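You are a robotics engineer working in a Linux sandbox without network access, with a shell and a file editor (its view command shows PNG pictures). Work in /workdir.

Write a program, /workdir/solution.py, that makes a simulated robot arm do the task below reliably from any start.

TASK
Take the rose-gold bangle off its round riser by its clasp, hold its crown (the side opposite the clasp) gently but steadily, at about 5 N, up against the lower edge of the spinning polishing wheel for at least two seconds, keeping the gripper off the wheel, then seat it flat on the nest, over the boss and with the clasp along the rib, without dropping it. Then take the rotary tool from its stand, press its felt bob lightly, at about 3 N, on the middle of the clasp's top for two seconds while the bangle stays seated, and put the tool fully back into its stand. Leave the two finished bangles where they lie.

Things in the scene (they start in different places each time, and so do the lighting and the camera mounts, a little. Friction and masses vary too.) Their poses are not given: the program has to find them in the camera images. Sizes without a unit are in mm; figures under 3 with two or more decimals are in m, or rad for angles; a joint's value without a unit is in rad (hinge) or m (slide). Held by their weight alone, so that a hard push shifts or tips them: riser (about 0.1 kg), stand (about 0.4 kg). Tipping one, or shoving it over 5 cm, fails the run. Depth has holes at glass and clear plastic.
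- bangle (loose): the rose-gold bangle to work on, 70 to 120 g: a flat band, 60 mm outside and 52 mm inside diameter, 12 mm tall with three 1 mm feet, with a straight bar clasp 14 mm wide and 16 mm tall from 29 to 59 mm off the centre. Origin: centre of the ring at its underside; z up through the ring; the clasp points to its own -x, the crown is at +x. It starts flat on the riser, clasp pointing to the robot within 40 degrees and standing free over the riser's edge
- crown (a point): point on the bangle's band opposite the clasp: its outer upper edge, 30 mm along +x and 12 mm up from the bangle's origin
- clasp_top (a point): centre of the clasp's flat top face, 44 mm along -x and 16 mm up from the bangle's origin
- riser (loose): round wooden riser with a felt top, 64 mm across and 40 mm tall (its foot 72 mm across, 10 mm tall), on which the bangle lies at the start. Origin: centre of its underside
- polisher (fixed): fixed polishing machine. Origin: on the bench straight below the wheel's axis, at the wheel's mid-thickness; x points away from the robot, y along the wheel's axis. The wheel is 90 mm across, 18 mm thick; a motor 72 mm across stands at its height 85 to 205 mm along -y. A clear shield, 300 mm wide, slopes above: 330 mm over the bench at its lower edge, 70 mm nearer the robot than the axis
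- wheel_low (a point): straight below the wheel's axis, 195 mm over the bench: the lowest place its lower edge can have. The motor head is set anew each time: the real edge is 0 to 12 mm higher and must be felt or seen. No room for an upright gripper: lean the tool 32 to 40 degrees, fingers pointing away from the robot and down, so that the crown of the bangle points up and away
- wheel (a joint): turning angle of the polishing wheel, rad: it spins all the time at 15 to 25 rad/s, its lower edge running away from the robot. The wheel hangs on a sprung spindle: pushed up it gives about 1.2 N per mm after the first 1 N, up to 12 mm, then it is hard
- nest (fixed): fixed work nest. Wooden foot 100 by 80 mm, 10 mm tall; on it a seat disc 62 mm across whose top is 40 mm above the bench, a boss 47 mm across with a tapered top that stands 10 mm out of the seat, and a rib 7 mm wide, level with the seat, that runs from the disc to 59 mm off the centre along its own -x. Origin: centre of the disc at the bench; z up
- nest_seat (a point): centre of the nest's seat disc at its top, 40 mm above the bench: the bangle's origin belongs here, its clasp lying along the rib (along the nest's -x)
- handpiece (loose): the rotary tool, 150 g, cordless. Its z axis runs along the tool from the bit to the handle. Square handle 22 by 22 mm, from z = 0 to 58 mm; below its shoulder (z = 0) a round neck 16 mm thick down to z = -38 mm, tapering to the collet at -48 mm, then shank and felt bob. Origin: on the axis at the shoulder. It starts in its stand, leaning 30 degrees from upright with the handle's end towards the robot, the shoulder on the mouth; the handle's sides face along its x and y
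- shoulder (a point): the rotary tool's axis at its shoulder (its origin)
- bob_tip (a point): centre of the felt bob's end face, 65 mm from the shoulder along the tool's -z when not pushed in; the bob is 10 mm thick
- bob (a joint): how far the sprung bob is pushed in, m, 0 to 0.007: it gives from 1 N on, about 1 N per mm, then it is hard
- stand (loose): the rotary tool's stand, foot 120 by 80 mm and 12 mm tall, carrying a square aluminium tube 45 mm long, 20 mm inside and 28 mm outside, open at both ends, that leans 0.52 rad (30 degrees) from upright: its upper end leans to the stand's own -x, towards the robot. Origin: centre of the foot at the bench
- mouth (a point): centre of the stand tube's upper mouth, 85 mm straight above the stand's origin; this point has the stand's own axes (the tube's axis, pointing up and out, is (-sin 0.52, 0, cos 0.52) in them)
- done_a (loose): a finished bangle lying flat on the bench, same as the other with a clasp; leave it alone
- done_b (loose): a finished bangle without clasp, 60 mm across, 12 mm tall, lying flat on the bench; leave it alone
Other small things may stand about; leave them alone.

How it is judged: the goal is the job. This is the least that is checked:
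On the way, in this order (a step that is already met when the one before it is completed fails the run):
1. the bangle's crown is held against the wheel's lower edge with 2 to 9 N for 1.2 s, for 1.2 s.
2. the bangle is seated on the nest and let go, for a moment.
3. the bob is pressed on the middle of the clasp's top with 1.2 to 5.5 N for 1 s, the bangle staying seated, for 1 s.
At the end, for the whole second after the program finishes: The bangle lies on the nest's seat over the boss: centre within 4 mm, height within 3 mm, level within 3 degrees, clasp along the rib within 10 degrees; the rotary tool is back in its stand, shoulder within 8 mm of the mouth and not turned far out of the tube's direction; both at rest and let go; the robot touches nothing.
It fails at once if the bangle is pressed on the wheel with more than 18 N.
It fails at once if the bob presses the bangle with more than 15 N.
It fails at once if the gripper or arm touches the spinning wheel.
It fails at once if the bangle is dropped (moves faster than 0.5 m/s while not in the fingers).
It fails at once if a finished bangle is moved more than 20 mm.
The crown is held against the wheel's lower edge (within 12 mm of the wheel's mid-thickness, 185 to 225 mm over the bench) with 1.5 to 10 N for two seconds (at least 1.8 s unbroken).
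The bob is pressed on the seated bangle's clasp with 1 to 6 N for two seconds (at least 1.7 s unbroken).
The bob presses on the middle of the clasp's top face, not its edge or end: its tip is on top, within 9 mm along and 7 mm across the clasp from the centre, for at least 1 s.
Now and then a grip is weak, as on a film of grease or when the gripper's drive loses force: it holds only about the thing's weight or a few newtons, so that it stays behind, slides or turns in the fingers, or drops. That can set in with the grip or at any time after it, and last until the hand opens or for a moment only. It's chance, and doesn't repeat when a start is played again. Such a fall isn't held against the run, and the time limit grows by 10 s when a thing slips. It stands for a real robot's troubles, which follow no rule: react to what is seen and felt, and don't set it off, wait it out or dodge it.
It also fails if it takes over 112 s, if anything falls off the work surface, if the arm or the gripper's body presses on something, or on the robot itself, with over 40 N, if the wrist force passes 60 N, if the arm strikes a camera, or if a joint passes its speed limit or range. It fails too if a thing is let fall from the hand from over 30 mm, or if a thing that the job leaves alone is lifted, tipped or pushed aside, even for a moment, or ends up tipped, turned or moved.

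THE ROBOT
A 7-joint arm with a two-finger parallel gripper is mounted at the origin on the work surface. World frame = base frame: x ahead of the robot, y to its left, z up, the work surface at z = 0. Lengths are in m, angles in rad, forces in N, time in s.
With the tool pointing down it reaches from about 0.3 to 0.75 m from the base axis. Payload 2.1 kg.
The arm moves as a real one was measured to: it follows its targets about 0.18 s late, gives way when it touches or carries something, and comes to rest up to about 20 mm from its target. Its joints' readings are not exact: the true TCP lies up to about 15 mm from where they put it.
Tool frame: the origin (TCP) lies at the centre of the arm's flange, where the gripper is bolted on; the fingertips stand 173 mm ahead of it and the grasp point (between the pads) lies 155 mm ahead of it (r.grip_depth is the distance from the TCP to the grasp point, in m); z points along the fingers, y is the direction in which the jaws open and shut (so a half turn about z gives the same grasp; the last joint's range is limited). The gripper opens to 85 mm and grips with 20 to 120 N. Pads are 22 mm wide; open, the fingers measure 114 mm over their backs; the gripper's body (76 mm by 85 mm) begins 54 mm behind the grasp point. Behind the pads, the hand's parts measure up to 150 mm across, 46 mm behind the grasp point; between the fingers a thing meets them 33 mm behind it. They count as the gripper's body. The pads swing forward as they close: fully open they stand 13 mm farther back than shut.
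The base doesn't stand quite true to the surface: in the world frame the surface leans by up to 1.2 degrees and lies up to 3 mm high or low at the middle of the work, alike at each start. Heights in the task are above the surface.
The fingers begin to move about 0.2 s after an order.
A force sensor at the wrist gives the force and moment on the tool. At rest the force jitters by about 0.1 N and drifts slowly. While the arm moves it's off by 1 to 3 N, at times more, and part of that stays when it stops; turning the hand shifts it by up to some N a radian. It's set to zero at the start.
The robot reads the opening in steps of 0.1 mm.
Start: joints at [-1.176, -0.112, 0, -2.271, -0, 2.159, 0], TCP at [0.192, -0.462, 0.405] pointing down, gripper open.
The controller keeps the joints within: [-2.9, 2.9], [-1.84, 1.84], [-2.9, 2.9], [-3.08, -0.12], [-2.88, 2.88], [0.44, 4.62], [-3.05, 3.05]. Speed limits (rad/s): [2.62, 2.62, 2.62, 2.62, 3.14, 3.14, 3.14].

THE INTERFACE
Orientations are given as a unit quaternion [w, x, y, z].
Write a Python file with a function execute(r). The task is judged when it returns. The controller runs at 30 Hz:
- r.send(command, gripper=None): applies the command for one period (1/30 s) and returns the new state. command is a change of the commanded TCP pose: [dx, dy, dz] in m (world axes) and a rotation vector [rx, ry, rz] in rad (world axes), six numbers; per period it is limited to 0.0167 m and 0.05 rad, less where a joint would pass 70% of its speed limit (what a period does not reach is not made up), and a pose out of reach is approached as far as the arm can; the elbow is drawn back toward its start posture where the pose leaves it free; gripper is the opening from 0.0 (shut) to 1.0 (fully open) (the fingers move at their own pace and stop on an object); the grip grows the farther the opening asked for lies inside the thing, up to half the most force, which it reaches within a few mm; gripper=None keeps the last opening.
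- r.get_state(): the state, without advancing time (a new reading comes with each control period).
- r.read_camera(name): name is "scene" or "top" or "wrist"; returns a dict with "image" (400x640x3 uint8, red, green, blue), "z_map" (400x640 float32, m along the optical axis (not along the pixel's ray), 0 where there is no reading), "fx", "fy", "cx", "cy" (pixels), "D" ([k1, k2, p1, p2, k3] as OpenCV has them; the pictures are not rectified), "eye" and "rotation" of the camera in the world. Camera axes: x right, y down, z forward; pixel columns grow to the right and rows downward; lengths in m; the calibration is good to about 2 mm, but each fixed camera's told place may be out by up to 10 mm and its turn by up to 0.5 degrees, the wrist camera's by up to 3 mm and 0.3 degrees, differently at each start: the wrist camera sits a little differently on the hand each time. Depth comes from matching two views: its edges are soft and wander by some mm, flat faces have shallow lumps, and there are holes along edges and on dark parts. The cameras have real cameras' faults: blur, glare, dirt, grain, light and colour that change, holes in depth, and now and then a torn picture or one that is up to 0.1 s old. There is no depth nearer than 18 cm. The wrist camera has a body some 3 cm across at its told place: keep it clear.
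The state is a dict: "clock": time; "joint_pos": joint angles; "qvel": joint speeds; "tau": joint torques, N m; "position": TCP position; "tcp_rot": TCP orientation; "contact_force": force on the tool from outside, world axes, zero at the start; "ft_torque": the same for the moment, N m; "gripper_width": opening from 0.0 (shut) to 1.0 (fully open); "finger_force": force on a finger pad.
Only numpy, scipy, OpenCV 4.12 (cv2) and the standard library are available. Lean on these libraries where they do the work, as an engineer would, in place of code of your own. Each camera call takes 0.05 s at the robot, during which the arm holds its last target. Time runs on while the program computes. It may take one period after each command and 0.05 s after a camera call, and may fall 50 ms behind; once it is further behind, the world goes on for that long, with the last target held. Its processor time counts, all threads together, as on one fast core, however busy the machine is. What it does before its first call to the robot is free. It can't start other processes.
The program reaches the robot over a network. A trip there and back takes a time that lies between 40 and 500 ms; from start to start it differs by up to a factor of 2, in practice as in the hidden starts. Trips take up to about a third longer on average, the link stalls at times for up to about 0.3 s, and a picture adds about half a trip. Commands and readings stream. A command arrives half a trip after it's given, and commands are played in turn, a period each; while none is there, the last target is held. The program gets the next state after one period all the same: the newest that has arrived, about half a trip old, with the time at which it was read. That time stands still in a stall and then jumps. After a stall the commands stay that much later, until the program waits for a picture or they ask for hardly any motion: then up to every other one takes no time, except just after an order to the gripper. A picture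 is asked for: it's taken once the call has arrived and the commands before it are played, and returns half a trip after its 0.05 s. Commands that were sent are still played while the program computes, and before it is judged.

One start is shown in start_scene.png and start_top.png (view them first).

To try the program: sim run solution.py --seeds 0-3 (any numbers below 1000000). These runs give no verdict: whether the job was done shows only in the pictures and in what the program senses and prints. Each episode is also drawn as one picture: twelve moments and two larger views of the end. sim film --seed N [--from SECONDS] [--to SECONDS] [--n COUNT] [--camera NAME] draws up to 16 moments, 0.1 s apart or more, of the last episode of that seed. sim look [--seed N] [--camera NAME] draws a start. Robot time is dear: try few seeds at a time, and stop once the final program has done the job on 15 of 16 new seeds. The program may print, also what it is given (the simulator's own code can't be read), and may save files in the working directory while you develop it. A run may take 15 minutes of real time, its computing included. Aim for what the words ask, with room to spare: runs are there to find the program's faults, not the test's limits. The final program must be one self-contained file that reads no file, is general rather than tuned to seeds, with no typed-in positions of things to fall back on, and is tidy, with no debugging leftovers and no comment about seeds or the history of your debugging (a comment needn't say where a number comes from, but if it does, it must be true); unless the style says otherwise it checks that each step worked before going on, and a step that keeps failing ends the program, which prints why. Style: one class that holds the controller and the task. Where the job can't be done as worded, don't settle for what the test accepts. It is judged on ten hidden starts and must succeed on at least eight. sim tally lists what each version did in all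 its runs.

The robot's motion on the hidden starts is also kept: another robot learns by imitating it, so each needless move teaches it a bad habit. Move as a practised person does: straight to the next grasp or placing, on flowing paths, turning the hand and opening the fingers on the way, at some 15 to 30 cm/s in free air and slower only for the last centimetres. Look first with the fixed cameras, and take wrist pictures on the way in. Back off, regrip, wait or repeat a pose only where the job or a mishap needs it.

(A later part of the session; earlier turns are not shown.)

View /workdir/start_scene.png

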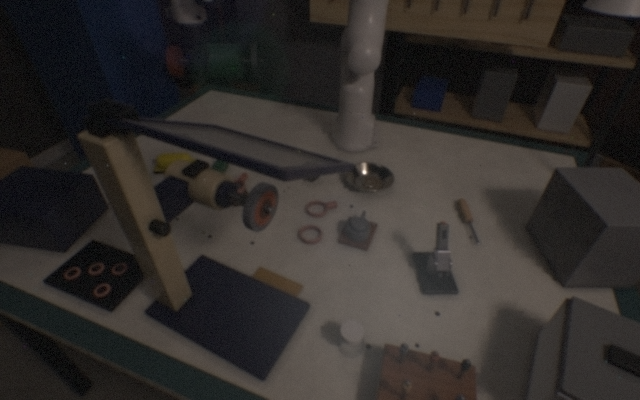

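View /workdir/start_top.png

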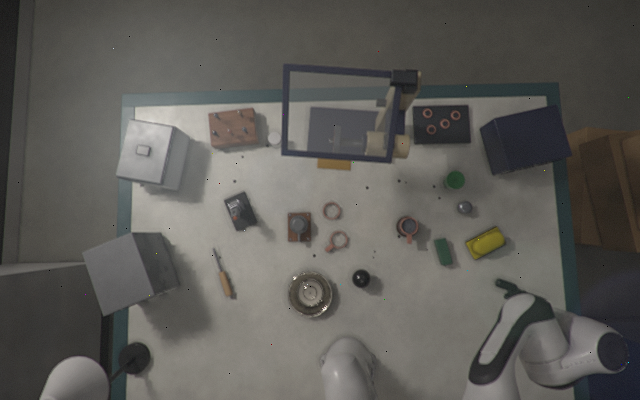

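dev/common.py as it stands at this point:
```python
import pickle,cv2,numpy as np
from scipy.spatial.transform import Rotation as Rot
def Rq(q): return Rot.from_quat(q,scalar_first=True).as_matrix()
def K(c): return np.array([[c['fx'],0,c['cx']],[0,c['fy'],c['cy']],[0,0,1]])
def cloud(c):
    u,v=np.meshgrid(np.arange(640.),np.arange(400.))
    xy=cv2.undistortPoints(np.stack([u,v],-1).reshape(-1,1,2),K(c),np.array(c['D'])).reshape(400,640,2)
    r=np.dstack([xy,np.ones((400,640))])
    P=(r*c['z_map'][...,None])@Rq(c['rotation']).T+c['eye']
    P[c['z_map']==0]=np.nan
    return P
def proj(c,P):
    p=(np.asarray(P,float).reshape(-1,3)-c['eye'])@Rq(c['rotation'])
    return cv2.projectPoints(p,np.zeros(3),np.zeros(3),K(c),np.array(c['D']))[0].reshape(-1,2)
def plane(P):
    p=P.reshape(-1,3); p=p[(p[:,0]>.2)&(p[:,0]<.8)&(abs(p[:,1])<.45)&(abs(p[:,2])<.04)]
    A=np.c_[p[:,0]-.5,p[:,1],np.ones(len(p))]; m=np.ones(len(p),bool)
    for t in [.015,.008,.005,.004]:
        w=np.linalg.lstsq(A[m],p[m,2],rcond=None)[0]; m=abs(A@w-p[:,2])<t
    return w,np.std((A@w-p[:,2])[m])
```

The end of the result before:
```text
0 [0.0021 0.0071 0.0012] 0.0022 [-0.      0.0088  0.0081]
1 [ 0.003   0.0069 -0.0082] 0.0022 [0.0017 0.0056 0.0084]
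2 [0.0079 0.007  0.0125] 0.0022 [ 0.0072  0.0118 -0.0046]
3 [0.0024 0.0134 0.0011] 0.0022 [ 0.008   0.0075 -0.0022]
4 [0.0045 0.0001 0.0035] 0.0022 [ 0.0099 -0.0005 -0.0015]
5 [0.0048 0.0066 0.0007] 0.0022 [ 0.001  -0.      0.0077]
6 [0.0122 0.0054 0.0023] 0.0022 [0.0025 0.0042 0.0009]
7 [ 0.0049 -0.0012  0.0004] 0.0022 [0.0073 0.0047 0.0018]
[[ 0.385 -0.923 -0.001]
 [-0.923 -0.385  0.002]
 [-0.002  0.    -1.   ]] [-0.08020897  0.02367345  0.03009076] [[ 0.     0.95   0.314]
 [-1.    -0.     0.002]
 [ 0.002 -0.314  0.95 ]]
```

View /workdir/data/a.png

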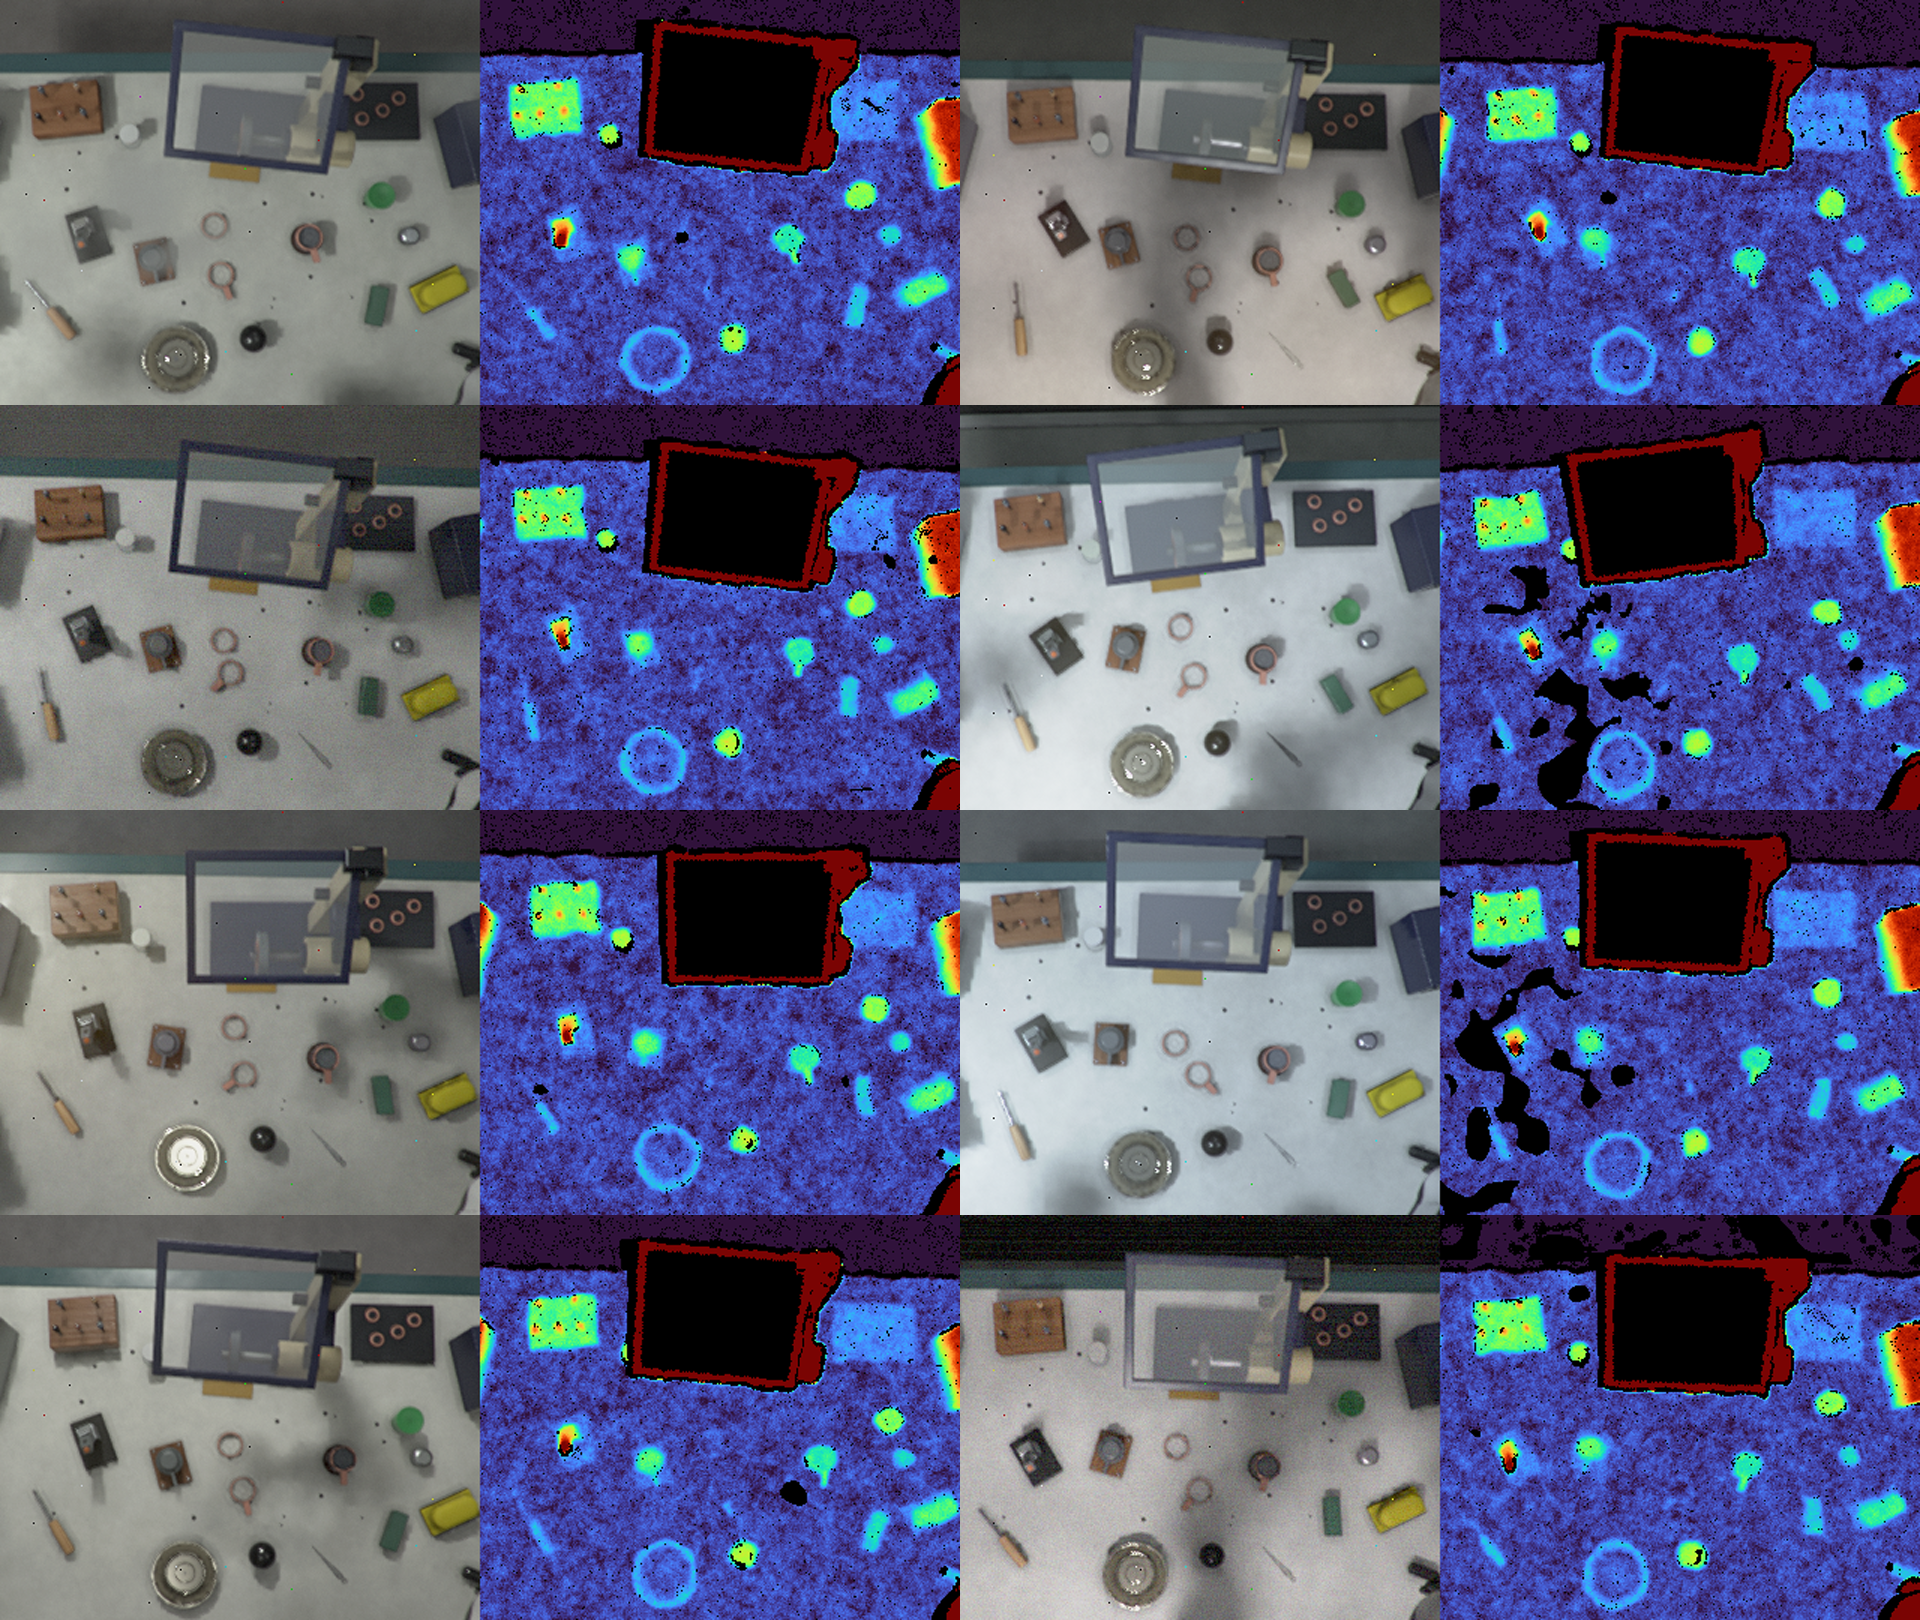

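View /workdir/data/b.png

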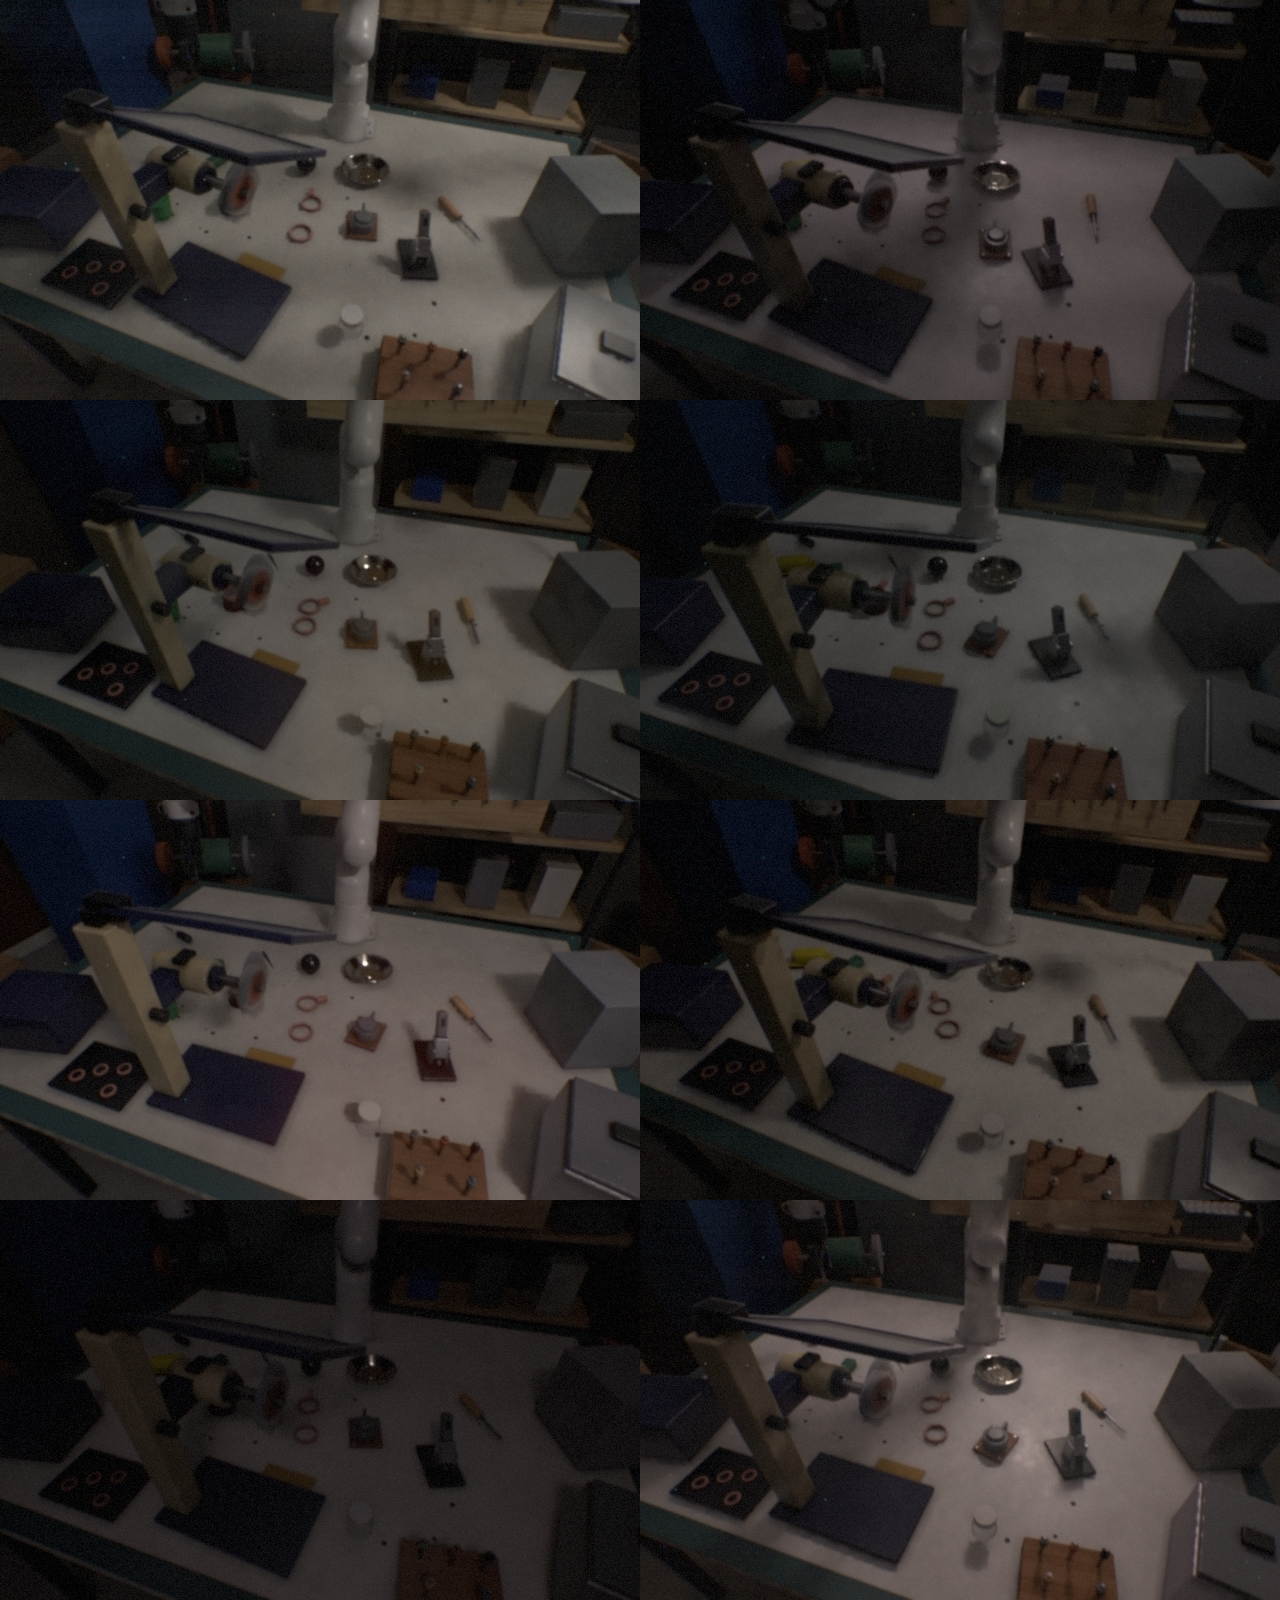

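```bash
cd /workdir; cat > dev/v3.py <<'E'
import sys; sys.path.insert(0,'dev')
from common import *
rows=[];r2=[]
for k in range(8):
    d=pickle.load(open(f'data/grab{k}.pkl','rb'))
    c=d['top'][0];P=cloud(c);w,s=plane(P)
    X,Y=np.meshgrid(np.arange(.64,.36,-.001),np.arange(.45,-.3,-.001),indexing='ij')
    Z=w[0]*(X-.5)+w[1]*Y+w[2]+.03
    uv=proj(c,np.stack([X,Y,Z],-1)).reshape(*X.shape,2).astype(np.float32)
    im=cv2.remap(c['image'],uv[...,0],uv[...,1],cv2.INTER_CUBIC).astype(np.float32)
    im=im/np.median(im.reshape(-1,3),0)
    red=(im[...,0]-im[...,1])/(im.sum(-1)/3+.1)
    rows.append(np.hstack([np.clip(im[...,::-1]*200,0,255),np.dstack([np.clip(red*600+60,0,255)]*3)]).astype(np.uint8))
    # scene side/plan of the polisher
    img=np.zeros((400,900,3),np.uint8)
    for n,col in(('top',(0,255,0)),('scene',(255,255,255))):
        P=cloud(d[n][0]);w,s=plane(P);p=P.reshape(-1,3);p=p[np.isfinite(p[:,0])];p[:,2]-=w[0]*(p[:,0]-.5)+w[1]*p[:,1]+w[2]
        p=p[(p[:,2]>.15)&(p[:,2]<.45)&(p[:,0]>.55)&(p[:,0]<.95)&(abs(p[:,1])<.25)]
        q=p if n=='top' else p[p[:,2]<.31]
        img[((.95-q[:,0])*1000).astype(int),((.25-q[:,1])*1000).astype(int)]=col
        q=p[p[:,1]>-.04]
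        img[((.5-q[:,2])*1000).astype(int),500+((q[:,0]-.55)*1000).astype(int)]=col
    r2.append(img)
cv2.imwrite('data/a.png',np.vstack(rows))
cv2.imwrite('data/b.png',np.vstack([np.hstack(r2[i:i+2]) for i in range(0,8,2)]))
E
python3 dev/v3.py
```

View /workdir/data/a.png

View /workdir/data/b.png

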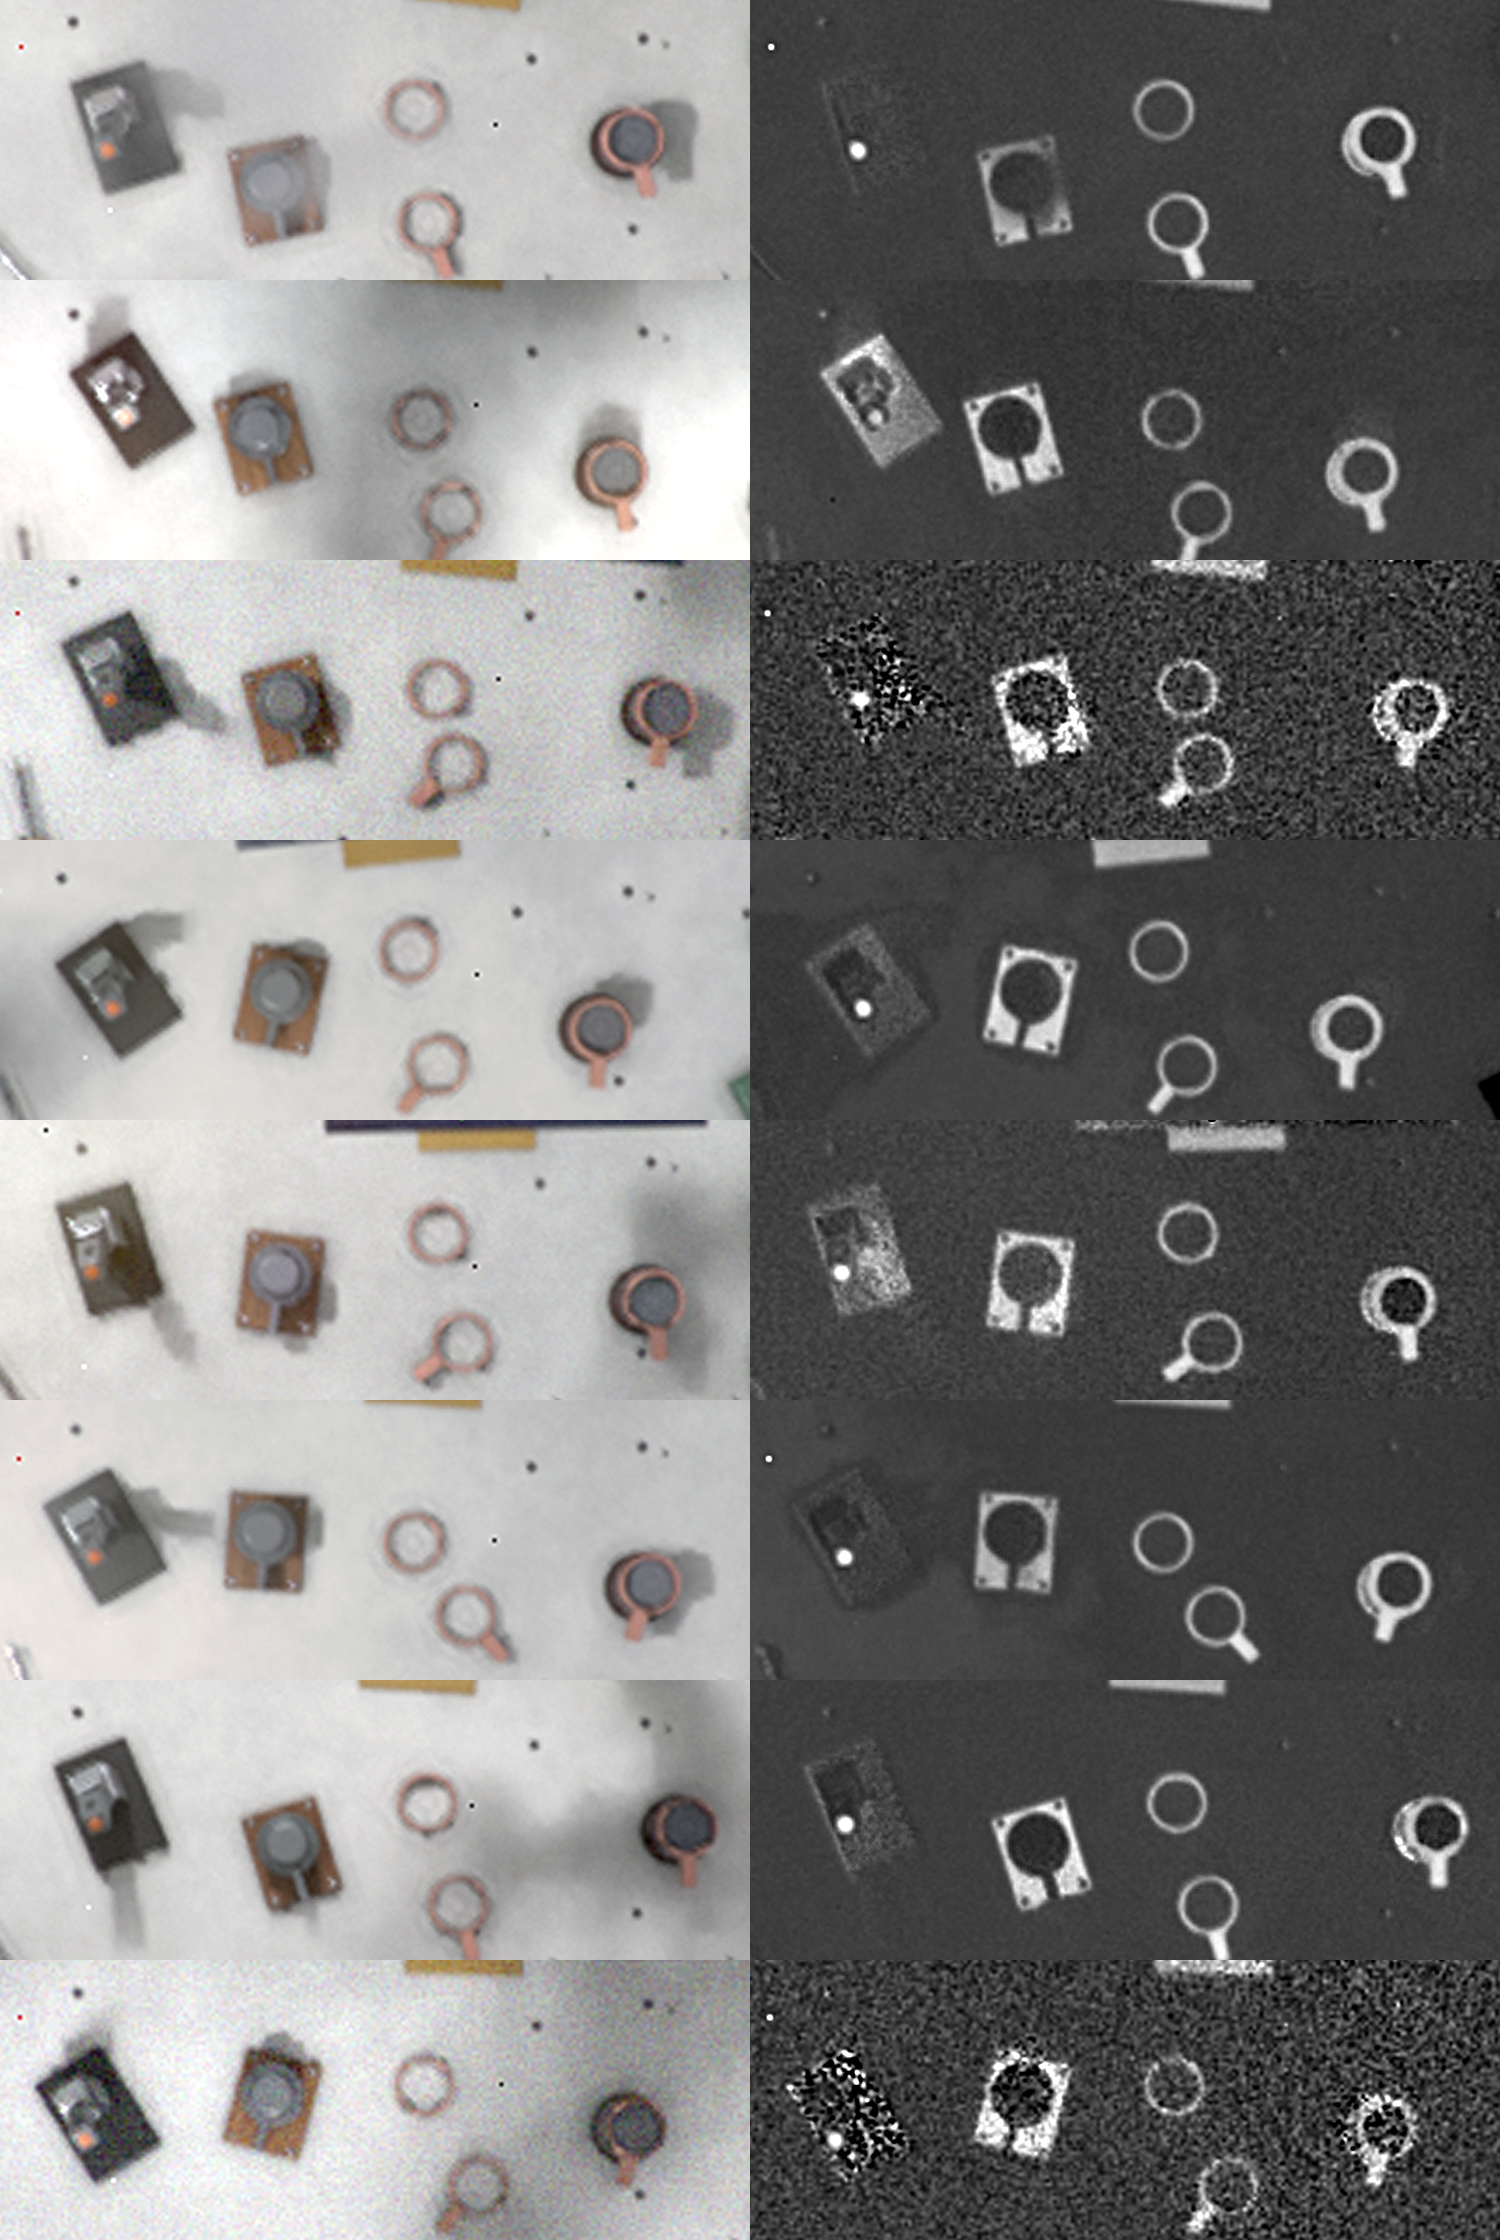

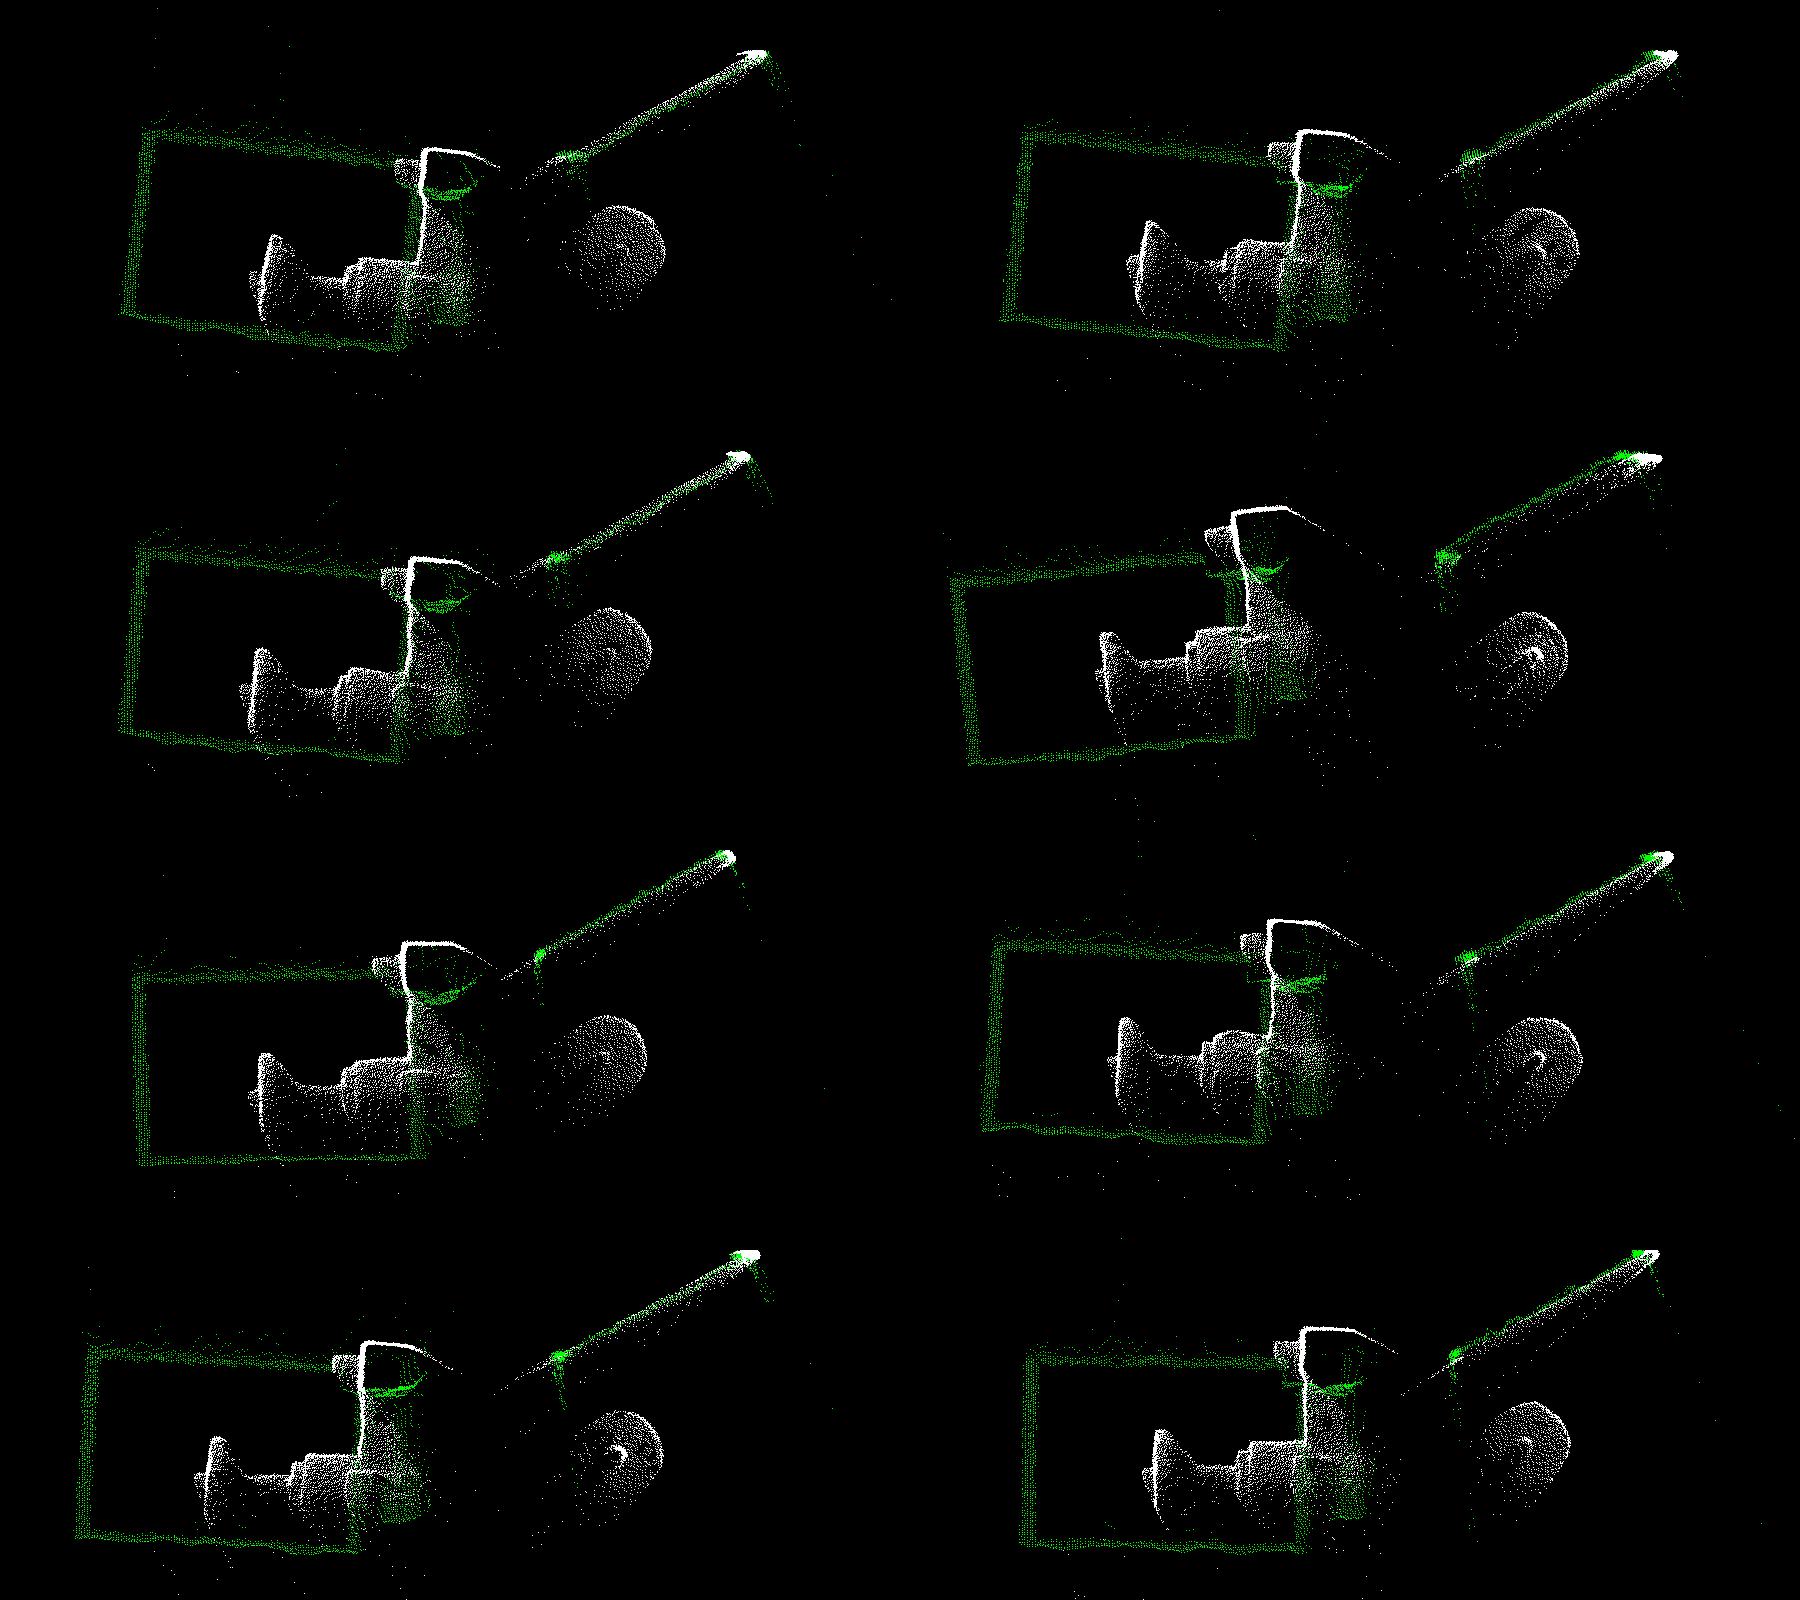

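```bash
cd /workdir; cat > dev/vis.py <<'E'
import cv2
import numpy as np
from scipy.optimize import least_squares
from scipy.spatial.transform import Rotation

MM = 1e-3
UP = np.array([0.0, 0.0, 1.0])
CELL = 3 * MM
GRID_X, GRID_Y = np.meshgrid(np.arange(0.2, 0.8, CELL), np.arange(-0.52, 0.52, CELL), indexing="ij")

def turn(axis, angle):
    return Rotation.from_euler(axis, angle).as_matrix()

def pose(p=(0, 0, 0), R=np.eye(3)):
    T = np.eye(4)
    T[:3, :3], T[:3, 3] = R, p
    return T

def apply(T, points):
    return np.asarray(points) @ T[:3, :3].T + T[:3, 3]

def from_quat(p, q):
    return pose(p, Rotation.from_quat(q, scalar_first=True).as_matrix())

class View:
    def __init__(self, shot):
        self.image, self.depth = shot["image"], shot["z_map"]
        self.K = np.array([[shot["fx"], 0, shot["cx"]], [0, shot["fy"], shot["cy"]], [0, 0, 1]])
        self.D = np.asarray(shot["D"], float)
        self.T = from_quat(shot["eye"], shot["rotation"])

    def project(self, points):
        p = (points - self.T[:3, 3]) @ self.T[:3, :3]
        z = np.maximum(p[..., 2], 0.01)
        x, y = p[..., 0] / z, p[..., 1] / z
        k1, k2, p1, p2, k3 = self.D
        r2 = np.minimum(x * x + y * y, 1.5)
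        k = 1 + r2 * (k1 + r2 * (k2 + r2 * k3))
        u = x * k + 2 * p1 * x * y + p2 * (r2 + 2 * x * x)
        v = y * k + 2 * p2 * x * y + p1 * (r2 + 2 * y * y)
        return np.stack([u * self.K[0, 0] + self.K[0, 2], v * self.K[1, 1] + self.K[1, 2]], -1)

    def cloud(self, step=1):
        v, u = np.nonzero(self.depth[::step, ::step])
        v, u = v * step, u * step
        rays = cv2.undistortPoints(np.stack([u, v], -1).astype(np.float32)[:, None], self.K, self.D)[:, 0]
        return apply(self.T, np.c_[rays, np.ones(len(u))] * self.depth[v, u, None])

def sample(image, uv):
    uv = uv.astype(np.float32)
    return cv2.remap(image, uv[..., 0], uv[..., 1], cv2.INTER_LINEAR, borderMode=cv2.BORDER_REPLICATE)

def fit_plane(points, bands):
    A = np.c_[points[:, :2], np.ones(len(points))]
    keep = np.ones(len(points), bool)
    for band in bands:
        w = np.linalg.lstsq(A[keep], points[keep, 2], rcond=None)[0]
        keep = abs(A @ w - points[:, 2]) < band
    return w, keep

def bench_frame(points):
    low = points[(abs(points[:, 2]) < 0.035) & (np.hypot(points[:, 0], points[:, 1]) < 0.85)]
    low = low[abs(low[:, 2] - np.median(low[:, 2])) < 0.015]
    (a, b, c), _ = fit_plane(low[::max(1, len(low) // 5000)], [0.008, 0.005, 0.003, 0.003])
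    return pose([0, 0, c], Rotation.from_rotvec([b, -a, 0]).as_matrix())

def box(x, y, x0, x1, half_width):
    return (x > x0) & (x < x1) & (abs(y) < half_width)

def bangle_look(x, y, base=40):
    r, clasp = np.hypot(x, y), box(x, y, -59, -29, 7)
    return dict(red=(clasp | (abs(r - 28) < 3), base + 12), dark=(clasp * 0.5 + (r < 33), base),
                height=np.maximum(clasp * (base + 12), (r < 32) * (base + 4)))

def nest_look(x, y):
    foot, top = box(x, y, -60, 40, 40), (np.hypot(x, y) < 31) | box(x, y, -59, 0, 3.5)
    return dict(red=(foot & ~top, 20), dark=(foot, 10),
                height=foot * 10 + top * 30 + (np.hypot(x, y) < 22) * 10)

def stand_look(x, y):
    foot = box(x, y, -60, 60, 40)
    return dict(dark=(foot, 12), height=np.maximum(foot * 12, box(x, y, -38, 32, 13) * np.minimum(105 - 1.5 * x, 135)))

class Overview:
    def __init__(self, view):
        self.view = view
        points = view.cloud()
        self.bench = bench_frame(points)
        self.points = p = apply(np.linalg.inv(self.bench), points)
        i = np.rint((p[:, 0] - GRID_X[0, 0]) / CELL).astype(int)
        j = np.rint((p[:, 1] - GRID_Y[0, 0]) / CELL).astype(int)
        ok = (i >= 0) & (i < GRID_X.shape[0]) & (j >= 0) & (j < GRID_X.shape[1])
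        total, count = np.zeros((2, *GRID_X.shape), np.float32)
        np.add.at(total, (i[ok], j[ok]), np.clip(p[ok, 2] / MM, -5, 200))
        np.add.at(count, (i[ok], j[ok]), 1)
        total, count = (cv2.GaussianBlur(a, (0, 0), 1.0) for a in (total, count))
        self.seen = (count > 0.1).astype(np.float32)
        self.height = self.seen * total / np.maximum(count, 0.1)

    def layer(self, kind, height):
        plane = np.stack([GRID_X, GRID_Y, np.full_like(GRID_X, height * MM)], -1)
        rgb = sample(cv2.medianBlur(self.view.image, 3) if kind=='dark' else self.view.image, self.view.project(apply(self.bench, plane))).astype(np.float32)
        rgb /= np.median(rgb.reshape(-1, 3), 0)
        grey = rgb.mean(-1)
        if kind == "red":
            return np.clip((rgb[..., 0] - rgb[..., 1]) / (grey + 0.3), -0.1, 0.3)
        return -np.clip(grey, 0.4, 1.2)

    def find(self, look, yaws, reach=78):
        n = int(reach * MM / CELL)
        u, v = np.mgrid[-n:n + 1, -n:n + 1] * CELL / MM
        soft = lambda a: cv2.GaussianBlur(a.astype(np.float32), (0, 0), 0.8)
        layers = {k: self.layer(k, spec[1]) for k, spec in look(u, v).items() if k != "height"}
        window = (np.hypot(u, v) < reach - 10).astype(np.float32)
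        clutter = cv2.matchTemplate(self.height ** 2, window, cv2.TM_CCORR)
        best = (-np.inf,)
        for yaw in yaws:
            c, s = np.cos(yaw), np.sin(yaw)
            parts = look(c * u + s * v, c * v - s * u)
            h = soft(parts["height"])
            score = 2 * cv2.matchTemplate(self.height, h, cv2.TM_CCORR) / (
                clutter + cv2.matchTemplate(self.seen, h * h, cv2.TM_CCORR) + 0.05 * (h * h).sum())
            for kind, layer in layers.items():
                score += cv2.matchTemplate(layer, soft(parts[kind][0]), cv2.TM_CCOEFF_NORMED)
            score /= 1 + len(layers)
            i, j = np.unravel_index(score.argmax(), score.shape)
            if score[i, j] > best[0]:
                best = score[i, j], i + n, j + n, yaw
                self.dbg=score
        score, i, j, yaw = best
        return self.bench @ pose([GRID_X[i, j], GRID_Y[i, j], 0], turn("z", yaw)), score
E
cat > dev/t1.py <<'E'
import sys,pickle,time; sys.path.insert(0,'dev')
from vis import *
for k in range(8):
  d=pickle.load(open(f'data/grab{k}.pkl','rb'))
  for c in d['top'][:1]:
    t=time.process_time();o=Overview(View(c));s=''
    for lk in (bangle_look,nest_look,stand_look):
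        T,sc=o.find(lk,np.radians(np.arange(-60,61,5)))
        m=o.dbg.copy();i,j=np.unravel_index(m.argmax(),m.shape);m[max(0,i-15):i+15,max(0,j-15):j+15]=0
        s+=f' | {T[0,3]:.3f} {T[1,3]:.3f} {np.degrees(np.arctan2(T[1,0],T[0,0])):4.0f} {sc:.2f}/{m.max():.2f}'
    p=o.points;p=p[(p[:,2]>.32)&(p[:,2]<.46)&(p[:,0]>.5)&(abs(p[:,1])<.35)]
    w,keep=fit_plane(p,[.03,.015,.008,.006,.006]);yaw=np.arctan2(w[1],w[0]);q=p[keep]@turn('z',yaw)
    print(k,s,round(time.process_time()-t,2),'slope %.3f yaw %.1f'%(np.hypot(*w[:2]),np.degrees(yaw)),np.percentile(q,[1,99],axis=0).round(3).ravel())
E
python3 dev/t1.py
```

```text
0  | 0.500 -0.178   15 0.84/0.65 | 0.458 0.179   10 0.90/0.64 | 0.518 0.332   15 0.87/0.75 1.29 slope 0.555 yaw -7.8 [ 0.608 -0.097  0.34   0.806  0.219  0.454]
1  | 0.449 -0.160   15 0.86/0.59 | 0.494 0.191   15 0.91/0.67 | 0.524 0.323   30 0.89/0.71 1.54 slope 0.556 yaw -6.3 [ 0.609 -0.101  0.338  0.803  0.22   0.451]
2  | 0.491 -0.208   -5 0.79/0.63 | 0.500 0.164   15 0.91/0.65 | 0.524 0.335   25 0.88/0.74 0.82 slope 0.563 yaw -5.6 [ 0.598 -0.123  0.336  0.792  0.194  0.45 ]
3  | 0.452 -0.145   -0 0.86/0.59 | 0.491 0.170  -10 0.94/0.66 | 0.494 0.338   35 0.90/0.68 0.77 slope 0.559 yaw 6.1 [ 0.597 -0.19   0.337  0.791  0.123  0.452]
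4  | 0.458 -0.196   10 0.81/0.61 | 0.488 0.170   -5 0.93/0.65 | 0.515 0.347   15 0.85/0.72 0.76 slope 0.558 yaw 1.1 [ 0.589 -0.216  0.339  0.782  0.103  0.453]
5  | 0.455 -0.193  -15 0.84/0.65 | 0.509 0.185   -5 0.93/0.68 | 0.509 0.353   30 0.83/0.69 1.2 slope 0.551 yaw -3.8 [ 0.609 -0.104  0.338  0.804  0.213  0.45 ]
6  | 0.491 -0.229    5 0.82/0.63 | 0.476 0.164   20 0.94/0.67 | 0.518 0.344   20 0.86/0.77 0.8 slope 0.552 yaw -3.4 [ 0.603 -0.104  0.339  0.798  0.214  0.451]
7  | 0.473 -0.181  -10 0.79/0.57 | 0.509 0.176  -15 0.91/0.64 | 0.491 0.359   30 0.89/0.74 0.79 slope 0.551 yaw -1.8 [ 0.601 -0.171  0.34   0.8    0.149  0.454]
```

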